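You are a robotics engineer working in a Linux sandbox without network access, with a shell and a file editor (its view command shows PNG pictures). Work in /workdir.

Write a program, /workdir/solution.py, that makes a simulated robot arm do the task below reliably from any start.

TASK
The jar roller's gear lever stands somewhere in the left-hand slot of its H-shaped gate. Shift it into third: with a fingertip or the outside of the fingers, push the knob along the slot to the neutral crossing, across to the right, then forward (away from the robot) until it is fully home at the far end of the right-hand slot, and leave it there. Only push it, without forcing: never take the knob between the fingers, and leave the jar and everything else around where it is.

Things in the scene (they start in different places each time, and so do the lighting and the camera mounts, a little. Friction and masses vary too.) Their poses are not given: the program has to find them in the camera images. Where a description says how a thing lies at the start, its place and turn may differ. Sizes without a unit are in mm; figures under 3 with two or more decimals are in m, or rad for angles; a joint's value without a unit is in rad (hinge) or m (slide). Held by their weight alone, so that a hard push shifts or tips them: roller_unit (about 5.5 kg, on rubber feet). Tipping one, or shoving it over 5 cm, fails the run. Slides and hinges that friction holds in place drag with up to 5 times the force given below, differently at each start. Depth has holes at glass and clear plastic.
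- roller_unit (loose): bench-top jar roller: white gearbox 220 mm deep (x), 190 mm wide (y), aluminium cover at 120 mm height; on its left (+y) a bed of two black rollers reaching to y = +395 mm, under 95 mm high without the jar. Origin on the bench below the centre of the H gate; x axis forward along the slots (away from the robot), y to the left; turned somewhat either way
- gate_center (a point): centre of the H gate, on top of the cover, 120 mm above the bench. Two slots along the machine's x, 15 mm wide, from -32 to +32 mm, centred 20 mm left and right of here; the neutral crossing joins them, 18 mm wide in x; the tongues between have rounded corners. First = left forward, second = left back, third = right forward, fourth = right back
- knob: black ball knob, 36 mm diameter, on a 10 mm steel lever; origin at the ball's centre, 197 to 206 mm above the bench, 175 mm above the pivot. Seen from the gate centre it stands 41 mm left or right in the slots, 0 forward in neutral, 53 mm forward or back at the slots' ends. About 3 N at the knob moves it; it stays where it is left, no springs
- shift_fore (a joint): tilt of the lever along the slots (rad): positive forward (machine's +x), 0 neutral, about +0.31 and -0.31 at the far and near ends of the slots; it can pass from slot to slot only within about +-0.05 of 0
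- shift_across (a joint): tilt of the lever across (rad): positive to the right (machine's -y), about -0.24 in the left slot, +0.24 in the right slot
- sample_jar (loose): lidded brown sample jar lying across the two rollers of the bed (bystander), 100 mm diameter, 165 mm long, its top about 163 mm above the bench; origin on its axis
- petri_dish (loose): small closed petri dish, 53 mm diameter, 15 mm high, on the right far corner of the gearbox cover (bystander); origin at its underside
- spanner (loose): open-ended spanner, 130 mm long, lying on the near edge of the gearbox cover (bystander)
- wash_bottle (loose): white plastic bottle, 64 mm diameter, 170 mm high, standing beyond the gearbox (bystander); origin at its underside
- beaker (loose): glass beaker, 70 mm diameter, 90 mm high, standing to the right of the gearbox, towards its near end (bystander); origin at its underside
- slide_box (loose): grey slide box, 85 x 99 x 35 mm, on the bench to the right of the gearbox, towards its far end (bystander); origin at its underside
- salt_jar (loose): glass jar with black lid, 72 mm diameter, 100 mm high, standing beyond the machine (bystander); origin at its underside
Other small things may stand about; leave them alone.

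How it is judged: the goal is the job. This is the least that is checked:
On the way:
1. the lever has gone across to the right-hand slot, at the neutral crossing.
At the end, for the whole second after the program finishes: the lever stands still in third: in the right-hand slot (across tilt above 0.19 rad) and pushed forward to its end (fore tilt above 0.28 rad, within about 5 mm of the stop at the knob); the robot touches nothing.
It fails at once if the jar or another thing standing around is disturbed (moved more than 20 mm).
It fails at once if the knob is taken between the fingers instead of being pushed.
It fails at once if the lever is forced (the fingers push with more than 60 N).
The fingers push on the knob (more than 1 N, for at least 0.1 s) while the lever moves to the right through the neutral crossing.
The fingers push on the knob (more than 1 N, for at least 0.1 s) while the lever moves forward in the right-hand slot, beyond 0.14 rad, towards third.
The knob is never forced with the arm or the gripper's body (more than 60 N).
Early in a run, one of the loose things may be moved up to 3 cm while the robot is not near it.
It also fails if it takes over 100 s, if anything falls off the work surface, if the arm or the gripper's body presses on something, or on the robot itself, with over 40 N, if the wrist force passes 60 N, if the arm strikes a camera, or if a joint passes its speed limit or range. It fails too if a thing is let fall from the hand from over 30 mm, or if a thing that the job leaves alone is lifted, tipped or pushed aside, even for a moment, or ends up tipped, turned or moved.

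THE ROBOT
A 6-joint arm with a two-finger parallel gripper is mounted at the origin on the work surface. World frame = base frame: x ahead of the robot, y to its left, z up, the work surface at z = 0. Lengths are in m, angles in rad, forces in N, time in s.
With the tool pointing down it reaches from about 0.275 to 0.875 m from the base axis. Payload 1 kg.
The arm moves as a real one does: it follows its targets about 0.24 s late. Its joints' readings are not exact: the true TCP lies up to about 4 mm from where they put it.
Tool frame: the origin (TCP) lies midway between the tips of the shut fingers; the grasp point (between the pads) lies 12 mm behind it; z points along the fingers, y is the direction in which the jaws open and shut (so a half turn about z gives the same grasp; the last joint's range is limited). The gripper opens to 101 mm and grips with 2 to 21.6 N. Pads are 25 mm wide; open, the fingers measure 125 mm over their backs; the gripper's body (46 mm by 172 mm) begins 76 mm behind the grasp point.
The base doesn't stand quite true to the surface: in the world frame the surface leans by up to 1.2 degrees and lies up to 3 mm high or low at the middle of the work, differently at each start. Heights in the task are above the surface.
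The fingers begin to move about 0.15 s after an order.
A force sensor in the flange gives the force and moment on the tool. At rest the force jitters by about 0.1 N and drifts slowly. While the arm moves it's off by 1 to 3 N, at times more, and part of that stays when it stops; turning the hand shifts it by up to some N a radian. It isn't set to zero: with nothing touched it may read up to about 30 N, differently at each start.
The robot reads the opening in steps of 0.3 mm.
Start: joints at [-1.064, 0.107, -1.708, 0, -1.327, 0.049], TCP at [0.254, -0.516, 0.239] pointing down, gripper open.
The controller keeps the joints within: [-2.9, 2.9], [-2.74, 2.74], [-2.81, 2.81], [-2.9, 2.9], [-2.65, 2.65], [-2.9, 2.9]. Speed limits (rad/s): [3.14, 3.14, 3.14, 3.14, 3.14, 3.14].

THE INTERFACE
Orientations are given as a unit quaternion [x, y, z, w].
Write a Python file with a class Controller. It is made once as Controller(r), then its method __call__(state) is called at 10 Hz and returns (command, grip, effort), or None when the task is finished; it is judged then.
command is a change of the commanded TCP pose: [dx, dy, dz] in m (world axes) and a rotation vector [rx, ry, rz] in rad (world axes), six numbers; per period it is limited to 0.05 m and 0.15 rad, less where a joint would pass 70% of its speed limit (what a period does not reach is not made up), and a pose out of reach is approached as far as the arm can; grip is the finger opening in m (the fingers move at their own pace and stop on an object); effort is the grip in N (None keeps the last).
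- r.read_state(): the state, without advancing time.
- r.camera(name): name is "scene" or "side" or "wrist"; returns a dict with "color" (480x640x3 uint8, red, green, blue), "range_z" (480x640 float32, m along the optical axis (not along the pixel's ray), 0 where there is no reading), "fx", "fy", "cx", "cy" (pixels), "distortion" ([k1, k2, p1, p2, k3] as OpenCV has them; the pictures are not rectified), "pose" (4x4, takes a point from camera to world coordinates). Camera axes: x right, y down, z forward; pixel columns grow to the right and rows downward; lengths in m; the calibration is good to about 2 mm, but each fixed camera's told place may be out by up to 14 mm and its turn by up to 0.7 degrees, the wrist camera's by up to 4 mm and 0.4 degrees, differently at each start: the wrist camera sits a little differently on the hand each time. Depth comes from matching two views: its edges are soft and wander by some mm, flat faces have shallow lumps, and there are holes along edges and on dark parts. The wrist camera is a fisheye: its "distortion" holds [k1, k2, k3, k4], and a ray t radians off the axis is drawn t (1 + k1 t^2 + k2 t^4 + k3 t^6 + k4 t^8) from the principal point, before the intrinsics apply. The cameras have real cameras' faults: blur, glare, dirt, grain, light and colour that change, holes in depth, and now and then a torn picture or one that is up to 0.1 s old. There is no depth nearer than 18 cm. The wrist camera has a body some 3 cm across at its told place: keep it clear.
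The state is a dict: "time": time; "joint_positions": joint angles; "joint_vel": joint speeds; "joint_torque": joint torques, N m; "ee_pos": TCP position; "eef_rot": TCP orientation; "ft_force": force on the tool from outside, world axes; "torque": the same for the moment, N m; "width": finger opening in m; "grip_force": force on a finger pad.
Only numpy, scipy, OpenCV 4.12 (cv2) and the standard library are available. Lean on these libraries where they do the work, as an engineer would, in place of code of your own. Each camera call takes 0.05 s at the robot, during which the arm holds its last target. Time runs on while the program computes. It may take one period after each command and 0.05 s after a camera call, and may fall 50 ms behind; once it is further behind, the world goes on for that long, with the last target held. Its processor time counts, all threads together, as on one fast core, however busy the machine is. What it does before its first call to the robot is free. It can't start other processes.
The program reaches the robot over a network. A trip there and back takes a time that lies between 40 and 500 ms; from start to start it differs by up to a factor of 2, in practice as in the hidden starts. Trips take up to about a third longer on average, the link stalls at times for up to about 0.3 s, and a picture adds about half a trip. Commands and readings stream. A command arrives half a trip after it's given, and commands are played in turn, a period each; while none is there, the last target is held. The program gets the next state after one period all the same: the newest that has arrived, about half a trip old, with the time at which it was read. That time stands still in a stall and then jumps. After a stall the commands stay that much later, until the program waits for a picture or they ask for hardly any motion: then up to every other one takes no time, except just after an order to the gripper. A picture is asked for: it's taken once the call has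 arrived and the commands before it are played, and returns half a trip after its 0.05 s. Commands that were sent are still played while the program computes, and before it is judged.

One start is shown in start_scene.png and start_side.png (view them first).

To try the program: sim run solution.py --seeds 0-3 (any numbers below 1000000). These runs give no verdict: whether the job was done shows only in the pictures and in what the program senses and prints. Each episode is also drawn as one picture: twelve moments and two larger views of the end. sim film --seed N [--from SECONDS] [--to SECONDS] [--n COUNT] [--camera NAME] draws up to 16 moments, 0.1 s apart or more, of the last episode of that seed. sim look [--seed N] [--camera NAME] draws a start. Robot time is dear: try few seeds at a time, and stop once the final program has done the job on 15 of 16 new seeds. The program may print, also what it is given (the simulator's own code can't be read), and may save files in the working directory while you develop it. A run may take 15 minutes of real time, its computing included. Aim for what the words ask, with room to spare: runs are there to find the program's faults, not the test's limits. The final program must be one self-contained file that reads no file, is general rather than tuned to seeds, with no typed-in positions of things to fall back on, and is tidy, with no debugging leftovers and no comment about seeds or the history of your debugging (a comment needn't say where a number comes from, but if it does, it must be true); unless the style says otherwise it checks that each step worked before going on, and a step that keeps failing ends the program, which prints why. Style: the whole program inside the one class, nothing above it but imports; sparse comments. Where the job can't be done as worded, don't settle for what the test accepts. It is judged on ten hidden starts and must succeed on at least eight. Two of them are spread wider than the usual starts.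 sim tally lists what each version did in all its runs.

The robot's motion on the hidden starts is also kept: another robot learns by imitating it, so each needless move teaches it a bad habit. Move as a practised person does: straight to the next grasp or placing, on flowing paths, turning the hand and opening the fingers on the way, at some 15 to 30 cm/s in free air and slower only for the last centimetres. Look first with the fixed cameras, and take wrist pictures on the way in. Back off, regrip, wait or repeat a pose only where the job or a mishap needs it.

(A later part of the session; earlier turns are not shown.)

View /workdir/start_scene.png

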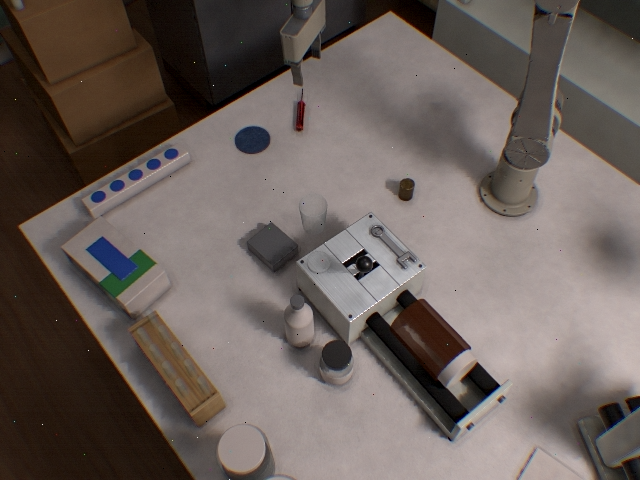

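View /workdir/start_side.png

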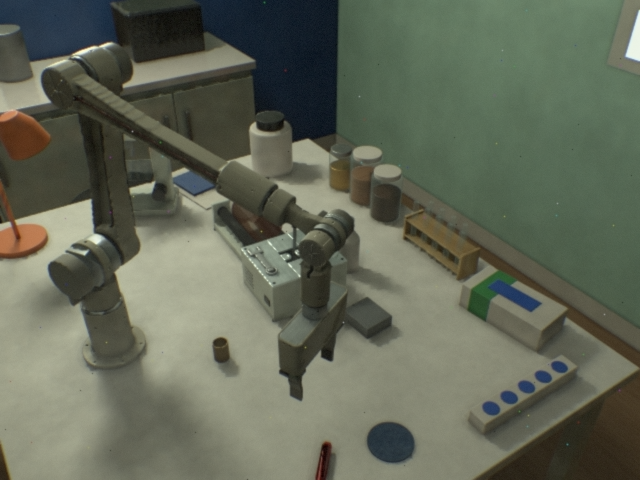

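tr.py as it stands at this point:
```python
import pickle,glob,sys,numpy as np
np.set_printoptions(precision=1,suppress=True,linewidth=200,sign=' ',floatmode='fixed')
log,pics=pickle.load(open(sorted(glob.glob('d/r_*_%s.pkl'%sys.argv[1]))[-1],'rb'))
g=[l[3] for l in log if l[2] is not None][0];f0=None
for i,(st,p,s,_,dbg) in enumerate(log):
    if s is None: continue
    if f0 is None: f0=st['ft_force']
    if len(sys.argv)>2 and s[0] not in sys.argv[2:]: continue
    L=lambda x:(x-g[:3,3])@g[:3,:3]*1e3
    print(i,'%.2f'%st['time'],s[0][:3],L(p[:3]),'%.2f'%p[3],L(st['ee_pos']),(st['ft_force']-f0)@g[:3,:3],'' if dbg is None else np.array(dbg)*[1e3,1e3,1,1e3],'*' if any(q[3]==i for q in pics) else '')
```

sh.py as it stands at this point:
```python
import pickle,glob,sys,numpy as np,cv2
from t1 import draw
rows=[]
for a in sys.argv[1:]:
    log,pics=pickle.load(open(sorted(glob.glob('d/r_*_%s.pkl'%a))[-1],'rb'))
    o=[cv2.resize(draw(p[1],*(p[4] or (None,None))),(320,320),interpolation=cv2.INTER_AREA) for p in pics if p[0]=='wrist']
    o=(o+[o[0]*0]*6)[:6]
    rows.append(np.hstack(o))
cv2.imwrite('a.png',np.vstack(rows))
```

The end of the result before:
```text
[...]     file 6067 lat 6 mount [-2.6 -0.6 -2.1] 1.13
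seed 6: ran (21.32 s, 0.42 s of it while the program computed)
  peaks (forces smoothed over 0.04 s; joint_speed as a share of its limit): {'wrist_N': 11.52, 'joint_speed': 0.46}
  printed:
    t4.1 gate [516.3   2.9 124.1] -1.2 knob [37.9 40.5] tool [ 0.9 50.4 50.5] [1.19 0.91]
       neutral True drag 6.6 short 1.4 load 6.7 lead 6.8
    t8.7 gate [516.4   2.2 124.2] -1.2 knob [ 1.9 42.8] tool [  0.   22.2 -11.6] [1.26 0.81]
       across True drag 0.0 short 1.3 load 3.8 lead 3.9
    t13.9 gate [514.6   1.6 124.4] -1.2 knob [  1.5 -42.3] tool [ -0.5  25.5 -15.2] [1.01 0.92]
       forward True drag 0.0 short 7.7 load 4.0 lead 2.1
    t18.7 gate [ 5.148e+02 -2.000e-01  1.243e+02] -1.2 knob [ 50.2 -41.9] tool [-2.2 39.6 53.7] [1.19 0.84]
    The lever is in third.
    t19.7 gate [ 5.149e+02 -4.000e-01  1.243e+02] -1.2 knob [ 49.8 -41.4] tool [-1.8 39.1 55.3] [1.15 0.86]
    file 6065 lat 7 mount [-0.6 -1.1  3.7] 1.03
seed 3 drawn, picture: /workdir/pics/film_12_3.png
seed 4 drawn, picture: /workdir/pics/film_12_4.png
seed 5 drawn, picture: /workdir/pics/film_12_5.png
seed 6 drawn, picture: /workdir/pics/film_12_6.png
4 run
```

```bash
cd /workdir; python tr.py 6064; python tr.py 6067 across forward; python sh.py 6064 6063 6067 6065
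```

View /workdir/a.png

```text
30 3.35 neu [  88.2   40.2  128.4] -1.65 [  71.6   16.3  133.7] [ 0.0  0.0  0.0] [-3.7 47.6  0.0  0.0] *
31 3.97 neu [  85.5   38.9  118.4] -1.65 [  89.3   40.4  131.3] [-0.3  0.8  0.7] [-21.5  65.3   0.0   0.0] 
32 4.07 neu [  84.0   38.2  104.6] -1.65 [  89.5   40.7  131.3] [-0.1  0.4  0.7] [-21.6  65.5   0.0   0.0] 
33 4.15 neu [ 83.8  38.1  90.5] -1.65 [  89.5   40.8  131.3] [-0.1  0.4  0.7] [-21.7  65.5   0.0   0.0] 
34 4.27 neu [ 83.1  38.1  77.6] -1.65 [  89.9   40.9  131.1] [ 0.4  0.7  0.9] [-22.1  65.9   0.0   0.0] 
35 4.34 neu [ 80.3  38.1  68.6] -1.65 [  89.9   40.8  129.6] [-0.1 -0.3  1.3] [-22.1  65.9   0.0   0.0] 
36 4.45 neu [ 75.3  38.1  64.4] -1.65 [  87.7   40.5  121.2] [-0.4  0.7  2.3] [-19.9  63.7   0.0   0.0] 
37 4.55 neu [ 69.1  38.1  63.7] -1.65 [  85.7   39.5  110.1] [ 0.1  1.7  1.7] [-17.9  61.7   0.0   0.0] 
38 4.64 neu [ 62.5  38.1  64.6] -1.65 [ 84.8  39.0  98.5] [-0.8  1.6  1.5] [-16.9  60.8   0.0   0.0] 
39 4.75 neu [ 56.1  38.1  65.9] -1.65 [ 83.0  38.5  84.3] [ 0.7  0.8  0.7] [-15.2  59.0   0.0   0.0] 
40 4.80 neu [ 49.5  38.1  67.0] -1.65 [ 81.9  38.4  78.7] [ 0.3  1.0 -0.6] [-14.1  57.9   0.0   0.0] 
41 4.94 neu [ 43.0  38.1  67.8] -1.65 [ 77.2  37.9  68.2] [-0.1  0.6  0.3] [-9.4 53.2  0.0  0.0] 
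42 5.06 neu [ 37.2  38.1  68.3] -1.65 [ 71.4  37.6  65.0] [ 1.3  0.5  0.8] [-3.5 47.4  1.4  0.0] 
43 5.16 neu [ 32.8  38.1  68.6] -1.65 [ 67.4  37.8  65.5] [ 2.6  0.1 -0.7] [  0.4  43.4   2.8   0.0] 
44 5.22 neu [ 29.9  38.1  68.7] -1.65 [ 65.7  37.9  66.2] [ 5.0 -0.5 -1.3] [  2.1  41.7   5.1   0.0] 
45 5.37 neu [ 27.8  38.1  68.8] -1.65 [ 58.2  38.5  68.5] [ 7.0  0.9 -0.7] [  9.6  34.2   7.1   0.0] 
46 5.44 neu [ 25.9  38.1  68.8] -1.65 [ 54.3  38.8  69.6] [ 6.9  1.1 -0.1] [ 13.5  30.3   7.0   0.0] 
47 5.55 neu [ 24.5  38.1  68.8] -1.65 [ 48.5  39.2  71.0] [ 7.2  1.1 -0.9] [ 19.3  24.5   7.3   0.0] 
48 5.65 neu [ 24.0  38.1  68.8] -1.65 [ 43.9  39.4  72.0] [ 7.0  1.8  0.6] [ 23.9  19.9   7.1   0.0] 
49 5.77 neu [ 22.6  38.1  68.8] -1.65 [ 39.7  39.7  72.8] [ 6.5  1.8  1.0] [ 28.2  15.7   6.7   0.0] 
50 5.87 neu [ 21.5  38.1  68.8] -1.65 [ 37.0  39.8  73.2] [ 6.6  2.3  0.6] [ 30.8  13.0   6.7   1.4] 
51 5.95 neu [ 20.5  38.1  68.8] -1.65 [ 35.1  39.8  73.5] [ 6.7  2.0  0.8] [ 32.7  11.1   6.9   2.5] 
52 6.04 neu [ 19.7  38.1  68.8] -1.65 [ 33.5  39.9  73.8] [ 6.2  2.0  1.4] [ 34.3   9.5   6.4   3.5] 
53 6.16 neu [ 19.0  38.1  68.8] -1.65 [ 32.2  40.0  74.0] [ 6.7  2.0  1.4] [ 35.6   8.2   6.8   4.3] 
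54 6.22 neu [ 18.5  38.1  68.8] -1.65 [ 31.4  40.0  74.1] [ 6.2  2.2  1.4] [ 36.4   7.4   6.3   5.0] 
55 6.33 neu [ 18.1  38.1  68.8] -1.65 [ 30.4  40.1  74.2] [ 6.5  2.3  1.6] [ 37.5   6.4   6.6   5.5] 
56 6.44 neu [ 17.7  38.1  68.8] -1.65 [ 29.1  40.1  74.3] [ 6.6  2.2  1.6] [ 38.7   5.1   6.7   5.9] 
57 6.54 neu [ 17.4  38.1  68.8] -1.65 [ 28.2  40.1  74.4] [ 6.4  2.4  1.8] [ 39.6   4.2   6.5   6.3] 
58 6.65 neu [ 17.2  38.1  68.8] -1.65 [ 27.4  40.1  74.5] [ 6.6  2.8  2.0] [ 40.4   3.4   6.8   6.6] 
59 6.76 neu [ 17.0  38.1  68.8] -1.65 [ 26.8  40.1  74.6] [ 6.7  2.8  2.1] [ 41.1   2.8   6.9   6.8] 
60 6.85 neu [ 16.9  38.1  68.8] -1.65 [ 26.3  40.2  74.7] [ 6.2  2.3  1.8] [ 41.5   2.3   6.3   7.0] 
61 6.95 neu [ 16.7  38.1  68.8] -1.65 [ 25.9  40.2  74.7] [ 6.2  2.5  1.8] [ 41.9   1.9   6.3   7.1] 
62 7.03 neu [ 16.6  38.1  68.8] -1.65 [ 25.6  40.2  74.7] [ 6.3  2.1  1.9] [ 42.2   1.6   6.4   7.3] 
63 7.10 acr [ 19.5  37.5  68.7] -1.65 [ 25.4  40.2  74.8] [ 6.3  2.2  2.1] [ 25.8  58.5   0.0   0.0] *
64 7.68 acr [ 27.8  36.3  68.4] -1.64 [ 24.5  40.3  74.8] [ 6.2  2.2  2.2] [ 25.8  58.5   0.0   0.0] 
65 7.78 acr [ 36.6  37.1  68.1] -1.58 [ 24.4  40.3  74.8] [ 6.6  2.0  1.9] [ 25.8  58.5   0.0   0.0] 
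66 7.85 acr [ 41.3  41.6  68.1] -1.47 [ 24.5  40.2  74.9] [ 6.5  2.1  2.0] [ 25.8  58.5   0.0   0.0] 
67 7.97 acr [ 42.5  47.9  68.1] -1.33 [ 24.6  40.3  74.8] [ 6.0  2.3  2.2] [ 25.8  58.5   0.0   0.0] 
68 8.07 acr [ 41.7  54.3  68.1] -1.19 [ 25.3  40.2  74.7] [ 4.9  2.0  3.0] [ 25.8  58.5   0.0   0.0] 
69 8.18 acr [ 39.6  60.6  68.1] -1.05 [ 26.9  39.5  73.7] [ 2.3  1.1  2.9] [ 26.6  57.8   0.0   0.0] 
70 8.25 acr [ 36.3  66.4  68.1] -0.91 [ 28.0  37.6  69.6] [-0.4  1.0  1.3] [ 28.5  55.8   0.0   0.0] 
71 8.38 acr [ 31.9  71.4  68.1] -0.77 [ 32.0  39.3  64.7] [-0.0 -0.2  1.3] [ 26.7  57.6   0.0   0.0] 
72 8.48 acr [ 26.6  75.4  68.1] -0.63 [ 36.5  43.8  66.0] [ 0.5  0.5  1.4] [ 22.3  62.1   0.0   0.0] 
73 8.57 acr [ 20.7  78.3  68.1] -0.49 [ 37.2  48.4  65.5] [ 1.0  1.2  0.4] [ 17.7  66.6   0.0   0.0] 
74 8.65 acr [ 14.3  79.7  68.1] -0.35 [ 36.6  53.2  65.2] [ 0.1  2.0  1.6] [ 12.8  71.5   0.0   0.0] 
75 8.77 acr [  8.0  78.9  68.1] -0.21 [ 35.3  60.2  65.9] [-1.3  2.2  0.7] [  5.8  78.5   0.0   0.0] 
76 8.88 acr [  3.6  74.9  68.1] -0.11 [ 31.8  66.1  65.9] [-1.2  0.8  0.7] [-0.1 84.4  0.0  0.0] 
77 8.96 acr [  2.1  68.5  68.4] -0.08 [ 28.0  70.0  65.9] [ 0.7  1.5  0.5] [-3.9 88.2  0.0  0.0] 
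78 9.05 acr [  2.0  61.6  69.2] -0.08 [ 23.4  73.5  66.1] [-0.6  3.3 -0.0] [-7.4 91.8  1.7  0.0] 
79 9.17 acr [  1.8  54.8  70.4] -0.08 [ 16.7  76.5  66.2] [-0.3  2.6  2.0] [-10.4  94.8   1.0   0.0] 
80 9.28 acr [  1.6  47.9  71.4] -0.08 [ 10.3  77.1  66.5] [-2.7  1.7  0.6] [-11.1  95.4   0.1   0.0] 
81 9.38 acr [  1.5  40.9  72.2] -0.08 [  5.3  75.5  66.6] [-3.5  2.7  1.2] [-9.5 93.8  1.1  0.0] 
82 9.44 acr [  1.3  34.0  72.8] -0.08 [  3.0  73.2  66.8] [-3.2  2.5  1.1] [-7.1 91.5  0.9  0.0] 
83 9.52 acr [  1.1  27.0  73.0] -0.08 [  1.3  69.2  67.1] [-2.3  1.8  1.3] [-3.2 87.5  0.3  0.0] 
84 9.68 acr [  0.9  20.0  72.9] -0.08 [  0.2  62.9  68.3] [-2.6  6.7  1.7] [  3.1  81.2   5.1   0.0] 
85 9.78 acr [  0.7  13.0  72.6] -0.08 [  0.8  55.3  70.5] [-3.6  6.1  2.2] [ 10.8  73.6   4.6   0.0] 
86 9.88 acr [  0.5   6.1  72.0] -0.08 [  1.2  47.8  72.4] [-3.2  6.3  4.2] [ 18.3  66.0   4.7   0.0] 
87 9.98 acr [ 0.3 -0.5 71.2] -0.08 [  1.6  39.9  73.9] [-4.0  5.6  3.3] [ 26.2  58.2   4.1   0.0] 
88 10.08 acr [ 0.2 -5.9 70.4] -0.08 [  2.1  32.2  73.6] [-2.8  6.7  3.7] [ 33.8  50.5   5.2   0.0] 
89 10.18 acr [ 0.1 -9.5 69.7] -0.08 [  2.1  24.9  73.3] [-2.8  5.9  3.8] [ 41.2  43.1   4.3   0.0] 
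90 10.25 acr [  0.0 -12.1  69.2] -0.08 [  1.9  20.2  72.9] [-2.2  5.1  3.8] [ 45.8  38.5   3.6   0.0] 
91 10.37 acr [ -0.0 -14.3  68.7] -0.08 [  1.4  12.0  72.0] [-3.5  6.0  3.3] [ 54.0  30.3   4.5   0.0] 
92 10.46 acr [ -0.1 -16.3  68.2] -0.08 [  1.0   5.8  71.3] [-3.5  4.8  3.7] [ 60.2  24.1   3.3   0.0] 
93 10.55 acr [ -0.1 -17.8  67.9] -0.08 [  0.7   0.2  70.8] [-2.2  5.5  3.9] [ 65.9  18.4   4.0   0.0] 
94 10.65 acr [ -0.1 -18.3  67.7] -0.08 [ 0.6 -4.9 70.4] [-2.9  4.9  2.4] [ 71.0  13.4   3.3   0.0] 
95 10.75 acr [ -0.1 -18.5  67.7] -0.08 [ 0.3 -8.5 69.6] [-1.7  5.2  2.6] [ 74.6   9.7   3.7   0.0] 
96 10.88 acr [ -0.1 -18.5  67.7] -0.08 [ -0.1 -12.3  68.4] [-2.2  4.9  3.2] [ 78.3   6.0   3.4   0.2] 
97 10.95 acr [ -0.1 -18.5  67.7] -0.08 [ -0.1 -13.8  68.3] [-2.3  5.1  3.2] [ 79.9   4.5   3.6   0.2] 
98 11.04 acr [ -0.1 -18.6  67.7] -0.08 [ -0.2 -15.5  67.8] [-2.4  4.6  3.4] [ 81.6   2.7   3.1   0.3] 
99 11.15 for [ -0.3 -16.0  67.8] -0.07 [ -0.3 -17.0  67.3] [-2.1  4.4  3.2] [ 24.8  31.2   0.0   0.0] *
100 11.72 for [-2.1 -9.8 68.0] -0.03 [ -0.2 -18.4  67.1] [-2.7  4.9  2.9] [ 24.9  31.2   0.0   0.0] 
101 11.83 for [-6.3 -5.3 68.1] 0.07 [ -0.2 -18.4  67.1] [-2.8  4.5  2.9] [ 24.9  31.1   0.0   0.0] 
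102 11.94 for [-11.8  -4.6  68.1] 0.21 [ -0.2 -18.4  67.1] [-2.9  4.7  2.9] [ 24.9  31.1   0.0   0.0] 
103 12.00 for [-17.3  -5.7  68.2] 0.34 [ -0.1 -18.4  67.1] [-2.5  4.8  3.0] [ 24.9  31.1   0.0   0.0] 
104 12.11 for [-22.5  -7.9  68.2] 0.48 [ -0.5 -18.2  66.6] [-2.0  2.3  1.7] [ 24.6  31.5   0.0   0.0] 
105 12.23 for [-27.2 -11.0  68.2] 0.61 [ -4.1 -13.7  64.2] [-2.7  1.1  1.2] [ 21.0  35.1   0.0   0.0] 
106 12.34 for [-31.4 -14.9  68.3] 0.75 [ -6.9 -10.0  65.4] [-2.7  1.0  1.4] [ 18.3  37.7   0.0   0.0] 
107 12.43 for [-34.7 -19.4  68.3] 0.88 [-11.1  -8.1  65.4] [-3.0  2.1  0.2] [ 14.1  42.0   0.0   0.0] 
108 12.54 for [-37.2 -24.5  68.3] 1.02 [-16.6  -8.1  65.5] [-2.3  1.2  1.1] [  8.6  47.4   0.0   0.0] 
109 12.64 for [-38.7 -29.9  68.3] 1.15 [-21.5  -8.9  65.7] [-2.3  0.8  1.3] [  3.7  52.3   0.0   0.0] 
110 12.68 for [-38.7 -35.4  68.3] 1.29 [-23.5  -9.9  65.8] [-2.9  2.6  1.4] [  1.6  54.4   0.0   0.0] 
111 12.82 for [-36.5 -40.2  68.3] 1.41 [-29.8 -14.1  66.0] [-3.7  0.9  0.1] [-4.7 60.7  0.0  0.0] 
112 12.92 for [-31.7 -43.1  68.3] 1.48 [-33.2 -17.8  66.1] [-1.7  1.9  0.6] [-8.1 64.2  0.0  0.0] 
113 13.03 for [-25.3 -43.8  68.2] 1.50 [-36.4 -22.7  66.2] [-3.0  1.0  1.7] [-11.4  67.4   0.0   0.0] 
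114 13.14 for [-18.6 -43.6  68.0] 1.50 [-38.5 -28.6  66.2] [-3.7  0.8  0.7] [-13.5  69.6   0.7   0.0] 
115 13.23 for [-11.9 -43.4  67.6] 1.50 [-38.9 -33.4  66.2] [-5.0 -0.9  0.9] [-13.9  70.0   2.1   0.0] 
116 13.32 for [ -5.2 -43.2  66.9] 1.50 [-38.6 -37.7  65.9] [-4.8 -0.7  2.1] [-13.7  69.7   1.8   0.0] 
117 13.43 for [  1.5 -42.9  65.9] 1.50 [-35.1 -41.4  65.6] [-4.1 -1.1  1.4] [-10.2  66.2   1.1   0.0] 
118 13.53 for [  8.1 -42.7  64.7] 1.50 [-29.8 -43.1  65.5] [-5.2 -1.3 -0.4] [-4.9 61.0  2.3  0.0] 
119 13.64 for [ 14.4 -42.5  63.3] 1.50 [-24.4 -43.9  65.4] [-5.3 -1.0  2.0] [  0.5  55.6   2.3   0.0] 
120 13.74 for [ 19.7 -42.3  62.0] 1.50 [-21.8 -44.0  65.6] [-11.1  -1.6   5.0] [  3.1  52.9   8.1   0.0] 
121 13.82 for [ 23.2 -42.2  61.0] 1.50 [-16.6 -44.1  65.8] [-9.8 -1.9  4.7] [  8.2  47.8   6.8   0.0] 
122 13.91 for [ 25.6 -42.1  60.2] 1.50 [-10.4 -44.2  65.9] [-10.3  -1.0   5.2] [ 14.4  41.6   7.3   0.0] 
123 14.03 for [ 27.5 -42.1  59.6] 1.50 [ -1.5 -44.2  65.6] [-11.3  -0.3   6.7] [ 23.4  32.6   8.4   0.0] 
124 14.13 for [ 29.3 -42.0  59.0] 1.50 [  5.6 -44.2  65.1] [-10.9  -0.6   7.0] [ 30.4  25.6   8.0   0.0] 
125 14.23 for [ 30.7 -42.0  58.5] 1.50 [ 11.9 -44.1  64.1] [-9.3 -1.6  6.2] [ 36.7  19.3   6.4   0.0] 
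126 14.28 for [ 31.1 -41.9  58.4] 1.50 [ 13.9 -44.2  63.5] [-9.5 -0.9  6.3] [ 38.8  17.3   6.5   0.0] 
127 14.43 for [ 31.8 -41.9  58.4] 1.50 [ 19.8 -44.1  61.4] [-8.7 -1.1  6.3] [ 44.7  11.4   5.8   0.0] 
128 14.54 for [ 32.2 -41.9  58.4] 1.50 [ 22.7 -44.0  60.5] [-9.6 -1.3  6.1] [ 47.6   8.4   6.7   0.7] 
129 14.62 for [ 29.9 -41.9  58.6] 1.50 [ 24.6 -43.9  60.1] [-9.6 -1.7  7.0] [ 49.5   6.6   6.7   1.1] 
130 14.74 for [ 22.7 -42.0  59.4] 1.50 [ 25.2 -43.9  59.9] [-12.2  -1.0   8.6]  
131 14.84 for [ 14.9 -42.1  63.8] 1.50 [ 25.5 -43.9  59.9] [-13.1  -1.8   9.1]  
132 14.93 for [ 11.3 -42.1  76.1] 1.50 [ 25.6 -43.9  59.9] [-13.6  -1.5   9.9]  
133 14.93 for [ 10.8 -42.1  94.2] 1.50 [ 25.6 -43.9  59.9] [-13.6  -1.5   9.9]  
134 14.93 for [ 10.9 -42.1 113.4] 1.50 [ 25.6 -43.9  59.9] [-13.6  -1.5   9.9]  
135 15.24 for [ 11.0 -42.1 127.9] 1.50 [ 24.8 -43.9  60.1] [-8.5 -2.1  5.7]  
136 15.33 for [ 11.0 -42.1 132.7] 1.50 [ 22.3 -43.1  60.2] [-4.1 -1.4  0.5]  
137 15.44 for [ 11.0 -42.1 132.7] 1.50 [ 16.5 -41.8  62.9] [-4.4 -1.7 -0.1]  
138 15.53 for [ 11.0 -42.1 132.7] 1.50 [ 13.8 -41.7  72.0] [-2.7 -1.8  0.3]  
139 15.63 for [ 11.0 -42.1 132.7] 1.50 [ 11.9 -41.6  86.8] [-2.5 -1.0  0.8]  *
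27 3.18 acr [-43.6  35.6 135.4] -1.65 [-72.4 -32.1 148.6] [ 0.0  0.0  0.0] [ 98.0 -14.1   0.0   0.0] *
28 4.13 acr [-41.0  38.7 134.5] -1.55 [-44.4  34.5 135.2] [-0.9  0.8 -1.3] [ 31.5  52.5   0.0   0.0] 
29 4.25 acr [-37.7  42.9 133.3] -1.41 [-44.4  34.6 135.2] [-0.8  0.9 -1.1] [ 31.4  52.6   0.0   0.0] 
30 4.30 acr [-34.3  47.0 132.1] -1.27 [-44.3  34.6 135.2] [-0.9  0.6 -1.1] [ 31.4  52.6   0.0   0.0] 
31 4.40 acr [-30.9  51.2 130.9] -1.13 [-44.3  34.7 135.2] [-0.5  0.7 -1.0] [ 31.3  52.7   0.0   0.0] 
32 4.54 acr [-27.5  55.3 129.7] -0.99 [-44.2  34.8 135.2] [-0.9  0.5 -1.2] [ 31.2  52.8   0.0   0.0] 
33 4.59 acr [-24.2  59.5 128.5] -0.85 [-44.1  35.0 135.1] [-0.2  0.3 -1.1] [ 31.0  53.0   0.0   0.0] 
34 4.69 acr [-20.8  63.6 127.3] -0.72 [-43.1  36.1 134.9] [-0.7  1.4 -1.7] [ 29.9  54.1   0.0   0.0] 
35 4.87 acr [-17.4  67.8 126.1] -0.58 [-39.2  41.0 133.4] [-3.3  1.7 -1.5] [ 25.0  59.0   0.0   0.0] 
36 4.97 acr [-14.0  71.9 124.9] -0.44 [-36.4  44.4 132.2] [-3.5  1.9 -2.3] [ 21.5  62.4   0.0   0.0] 
37 5.05 acr [-10.7  76.1 123.7] -0.30 [-33.9  47.4 131.3] [-2.9  2.4 -2.0] [ 18.6  65.4   0.0   0.0] 
38 5.13 acr [ -7.8  79.6 120.6] -0.18 [-32.0  49.9 130.6] [-1.9  0.7 -0.7] [ 16.1  67.9   0.0   0.0] 
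39 5.23 acr [ -6.2  81.5 112.0] -0.12 [-29.0  53.5 129.6] [-3.1  0.5 -1.1] [ 12.5  71.5   0.0   0.0] 
40 5.37 acr [-5.9 82.0 98.7] -0.10 [-24.7  58.7 128.0] [-4.2  0.6 -1.9] [  7.2  76.7   0.0   0.0] 
41 5.45 acr [-5.9 81.4 84.8] -0.10 [-22.0  62.1 126.9] [-4.5  0.2 -3.3] [ 3.9 80.1 -0.4  0.0] 
42 5.56 acr [-5.9 79.0 74.5] -0.10 [-18.4  66.5 125.6] [-3.7 -0.9 -2.0] [-0.5 84.5 -1.5  0.0] 
43 5.65 acr [-5.9 74.1 69.3] -0.10 [-15.3  70.3 124.4] [-6.3 -1.3 -2.0] [-4.4 88.3 -1.9  0.0] 
44 5.75 acr [-5.8 67.6 68.3] -0.10 [-11.9  74.3 122.8] [-5.2 -0.2 -0.8] [-8.4 92.3 -0.8  0.0] 
45 5.83 acr [-5.5 60.8 69.2] -0.10 [ -9.5  77.0 120.6] [-5.6 -2.6  1.4] [-11.0  95.0  -3.2   0.0] 
46 5.97 acr [-5.0 54.0 70.4] -0.10 [ -5.6  80.6 111.6] [-6.3 -2.9  0.0] [-14.6  98.6  -3.5   0.0] 
47 6.04 acr [-4.6 47.2 71.4] -0.10 [ -4.8  81.4 103.9] [-3.9 -3.1 -0.9] [-15.4  99.4  -3.7   0.0] 
48 6.10 acr [-4.1 40.3 72.2] -0.10 [-4.7 81.5 96.6] [-5.9 -1.9 -1.0] [-15.5  99.5  -2.5   0.0] 
49 6.27 acr [-3.6 33.4 72.7] -0.10 [-5.9 79.0 78.2] [-5.9 -1.1 -2.4] [-13.0  97.0  -1.7   0.0] 
50 6.35 acr [-3.1 26.5 72.9] -0.10 [-5.9 75.4 73.3] [-5.0 -2.5 -1.9] [-9.4 93.4 -3.1  0.0] 
51 6.45 acr [-2.6 19.6 72.8] -0.10 [-5.6 69.8 70.7] [-5.4 -2.1 -2.0] [-3.8 87.8 -2.7  0.0] 
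52 6.52 acr [-2.1 12.7 72.5] -0.10 [-5.2 66.6 70.3] [-5.3  0.8 -0.9] [-0.6 84.6  0.2  0.0] 
53 6.59 acr [-1.7  5.8 71.9] -0.10 [-5.0 65.6 70.6] [-6.6  4.4  0.7] [  0.4  83.6   3.8   0.0] 
54 6.69 acr [-1.2 -0.7 71.0] -0.10 [-4.2 58.2 72.9] [-7.6  3.9  4.3] [  7.8  76.2   3.3   0.0] 
55 6.84 acr [-0.8 -5.9 70.2] -0.10 [-3.3 48.4 75.1] [-7.1  3.0  2.8] [ 17.6  66.4   2.4   0.0] 
56 6.92 acr [-0.6 -9.4 69.6] -0.10 [-2.6 42.4 75.0] [-7.1  3.3  3.3] [ 23.6  60.4   2.7   0.0] 
57 7.04 acr [ -0.4 -12.0  69.0] -0.10 [-2.1 34.0 76.2] [-6.4  3.1  4.2] [ 32.0  52.0   2.5   0.0] 
58 7.17 acr [ -0.3 -14.1  68.6] -0.10 [-1.3 24.8 75.6] [-7.5  2.8  3.7] [ 41.2  42.8   2.2   0.0] 
59 7.25 acr [ -0.1 -16.1  68.1] -0.10 [-0.9 17.9 74.7] [-5.8  1.4  4.1] [ 48.1  35.9   0.8   0.0] 
60 7.35 acr [ -0.0 -17.5  67.7] -0.10 [-0.7 10.0 72.9] [-5.5  2.1  3.1] [ 56.0  28.0   1.5   0.0] 
61 7.42 acr [ -0.0 -18.0  67.6] -0.10 [-0.7  4.6 71.6] [-5.4  1.0  3.2] [ 61.4  22.6   0.4   0.0] 
62 7.55 acr [ -0.0 -18.6  67.6] -0.10 [-0.8 -2.9 70.0] [-6.1  1.2  2.5] [ 68.9  15.1   0.6   0.0] 
63 7.65 acr [ -0.0 -18.9  67.6] -0.10 [-0.8 -7.2 69.1] [-5.3  1.3  2.4] [ 73.2  10.8   0.7   0.6] 
64 7.76 acr [ -0.0 -19.0  67.6] -0.10 [ -0.7 -10.7  68.5] [-5.4  1.5  2.2] [ 76.6   7.3   0.9   0.9] 
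65 7.87 acr [ -0.0 -19.0  67.6] -0.10 [ -0.6 -13.3  67.8] [-5.5  0.8  1.8] [ 79.3   4.7   0.2   1.0] 
66 7.95 acr [ -0.0 -19.0  67.6] -0.10 [ -0.5 -15.0  67.5] [-5.7  1.3  1.9] [ 81.0   3.0   0.7   1.0] 
67 8.05 for [  0.3 -16.4  67.6] -0.10 [ -0.4 -16.5  67.2] [-5.3  1.3  2.0] [ 30.3  32.6   0.0   0.0] *
68 8.91 for [ -0.3 -10.1  67.5] -0.05 [ -0.1 -18.7  66.9] [-6.3  1.1  1.7] [ 30.5  32.3   0.0   0.0] 
69 9.00 for [-4.1 -4.8 67.4] 0.05 [ -0.1 -18.7  66.9] [-6.0  1.1  1.6] [ 30.6  32.3   0.0   0.0] 
70 9.05 for [-10.2  -3.1  67.4] 0.19 [ -0.0 -18.7  66.9] [-6.1  1.2  1.7] [ 30.6  32.2   0.0   0.0] 
71 9.18 for [-16.6  -3.4  67.4] 0.33 [ -0.1 -18.8  66.9] [-6.2  1.1  1.7] [ 30.6  32.3   0.0   0.0] 
72 9.28 for [-22.8  -5.0  67.4] 0.46 [ -0.0 -18.8  66.9] [-6.3  1.1  1.6] [ 30.6  32.2   0.0   0.0] 
73 9.28 for [-28.7  -7.9  67.4] 0.60 [ -0.0 -18.8  66.9] [-6.3  1.1  1.6] [ 30.6  32.2   0.0   0.0] 
74 9.47 for [-33.9 -11.8  67.4] 0.73 [ -0.0 -16.6  65.2] [-6.0 -3.5 -1.3] [ 30.6  32.2   0.0   0.0] 
75 9.61 for [-38.3 -16.7  67.4] 0.87 [ -1.9 -10.8  65.9] [-4.6 -3.7  0.4] [ 28.7  34.1   0.0   0.0] 
76 9.70 for [-41.6 -22.3  67.4] 1.00 [-5.5 -7.9 65.9] [-4.7 -2.9 -0.4] [ 25.1  37.7   0.0   0.0] 
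77 9.80 for [-43.7 -28.3  67.4] 1.14 [-10.1  -6.4  65.9] [-4.7 -5.2 -1.4] [ 20.6  42.3   0.0   0.0] 
78 9.90 for [-44.0 -34.6  67.4] 1.27 [-15.5  -6.3  66.1] [-5.1 -3.2 -0.9] [ 15.2  47.7   0.0   0.0] 
79 10.02 for [-41.6 -40.0  67.4] 1.39 [-22.2  -7.3  66.2] [-4.9 -4.8 -0.3] [  8.4  54.4   0.0   0.0] 
80 10.07 for [-36.6 -42.9  67.4] 1.45 [-25.4  -8.8  66.4] [-5.0 -5.5 -1.1] [  5.2  57.6   0.0   0.0] 
81 10.18 for [-30.1 -43.5  67.5] 1.47 [-30.7 -12.1  66.5] [-5.0 -5.1  0.1] [-0.0 62.9  0.0  0.0] 
82 10.30 for [-23.4 -43.4  67.5] 1.47 [-36.3 -17.6  66.6] [-4.5 -5.7 -2.5] [-5.6 68.5 -0.5  0.0] 
83 10.40 for [-16.6 -43.2  67.4] 1.47 [-39.6 -22.9  66.6] [-4.6 -6.3 -1.2] [-8.9 71.8 -0.4  0.0] 
84 10.51 for [ -9.8 -43.0  67.0] 1.47 [-41.7 -29.2  66.6] [-4.0 -6.5 -1.0] [-11.1  73.9  -1.0   0.0] 
85 10.61 for [ -3.1 -42.7  66.3] 1.47 [-42.1 -34.8  66.6] [-2.8 -6.3 -1.5] [-11.4  74.3  -2.3   0.0] 
86 10.71 for [  3.6 -42.5  65.3] 1.47 [-41.7 -38.6  66.0] [-2.8 -6.5 -1.3] [-11.1  73.9  -2.3   0.0] 
87 10.78 for [ 10.2 -42.3  64.1] 1.47 [-39.9 -40.9  66.0] [-1.8 -7.1 -1.6] [-9.2 72.1 -3.2  0.0] 
88 10.88 for [ 16.4 -42.1  62.8] 1.47 [-35.1 -42.8  66.1] [-2.3 -7.8 -1.4] [-4.5 67.3 -2.7  0.0] 
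89 11.01 for [ 21.2 -42.0  61.6] 1.47 [-30.0 -43.7  66.2] [-5.8 -7.3  1.2] [  0.6  62.2   0.7   0.0] 
90 11.12 for [ 24.5 -41.9  60.6] 1.47 [-24.8 -43.9  66.7] [-8.0 -7.0  3.8] [  5.8  57.0   3.0   0.0] 
91 11.21 for [ 26.7 -41.8  60.0] 1.47 [-17.7 -44.1  67.3] [-7.8 -7.2  3.7] [ 12.9  49.9   2.8   0.0] 
92 11.32 for [ 28.5 -41.8  59.4] 1.47 [ -9.7 -44.1  67.4] [-7.8 -6.5  4.5] [ 20.9  41.9   2.8   0.0] 
93 11.42 for [ 30.4 -41.7  58.8] 1.47 [ -2.4 -44.1  67.3] [-7.7 -6.8  4.4] [ 28.3  34.6   2.7   0.0] 
94 11.52 for [ 31.7 -41.7  58.3] 1.47 [  4.2 -44.1  65.8] [-7.3 -7.2  4.2] [ 34.9  28.0   2.3   0.0] 
95 11.61 for [ 32.2 -41.6  58.2] 1.47 [ 10.0 -44.1  64.5] [-6.7 -6.8  5.4] [ 40.6  22.2   1.7   0.0] 
96 11.72 for [ 33.3 -41.6  58.2] 1.47 [ 15.7 -43.9  63.0] [-7.4 -8.2  4.1] [ 46.4  16.5   2.3   0.0] 
97 11.82 for [ 34.0 -41.6  58.2] 1.47 [ 19.8 -43.9  61.8] [-7.6 -8.2  4.6] [ 50.5  12.4   2.6   1.1] 
98 11.91 for [ 34.4 -41.6  58.2] 1.47 [ 22.9 -43.7  60.8] [-6.6 -8.5  4.1] [ 53.6   9.3   1.6   1.8] 
99 12.00 for [ 34.6 -41.6  58.2] 1.47 [ 25.6 -43.5  59.8] [-6.6 -8.5  4.2] [ 56.3   6.6   1.5   2.2] 
100 12.12 for [ 34.8 -41.6  58.2] 1.47 [ 26.9 -43.5  59.5] [-8.2 -8.8  5.8] [ 57.5   5.3   3.1   2.4] 
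101 12.22 for [ 32.4 -41.6  58.4] 1.47 [ 27.3 -43.4  59.5] [-9.8 -8.6  7.0] [ 57.9   4.9   4.8   2.6] 
102 12.31 for [ 25.2 -41.6  58.9] 1.47 [ 27.5 -43.5  59.5] [-11.2  -8.6   7.4]  
103 12.42 for [ 17.5 -41.6  63.1] 1.47 [ 27.7 -43.5  59.4] [-12.0  -8.7   8.2]  
104 12.51 for [ 13.9 -41.6  75.4] 1.47 [ 27.8 -43.5  59.4] [-13.0  -8.7   8.3]  
105 12.61 for [ 13.3 -41.6  93.5] 1.47 [ 27.8 -43.5  59.4] [-13.4  -8.5   8.7]  
106 12.69 for [ 13.3 -41.6 112.7] 1.47 [ 27.9 -43.5  59.4] [-13.6  -8.7   8.9]  
107 12.77 for [ 13.3 -41.6 127.1] 1.47 [ 27.9 -43.5  59.4] [-13.7  -8.9   9.2]  
108 12.87 for [ 13.3 -41.6 131.9] 1.47 [ 27.9 -43.5  59.4] [-12.6  -8.5   8.4]  
109 13.02 for [ 13.3 -41.6 131.9] 1.47 [ 26.8 -43.3  59.4] [ -6.2 -10.0   2.6]  
110 13.04 for [ 13.3 -41.6 131.9] 1.47 [ 26.4 -43.2  59.6] [-4.7 -9.9  0.4]  
111 13.14 for [ 13.3 -41.6 131.9] 1.47 [ 22.0 -40.3  62.1] [-1.9 -6.5 -3.0]  *
```

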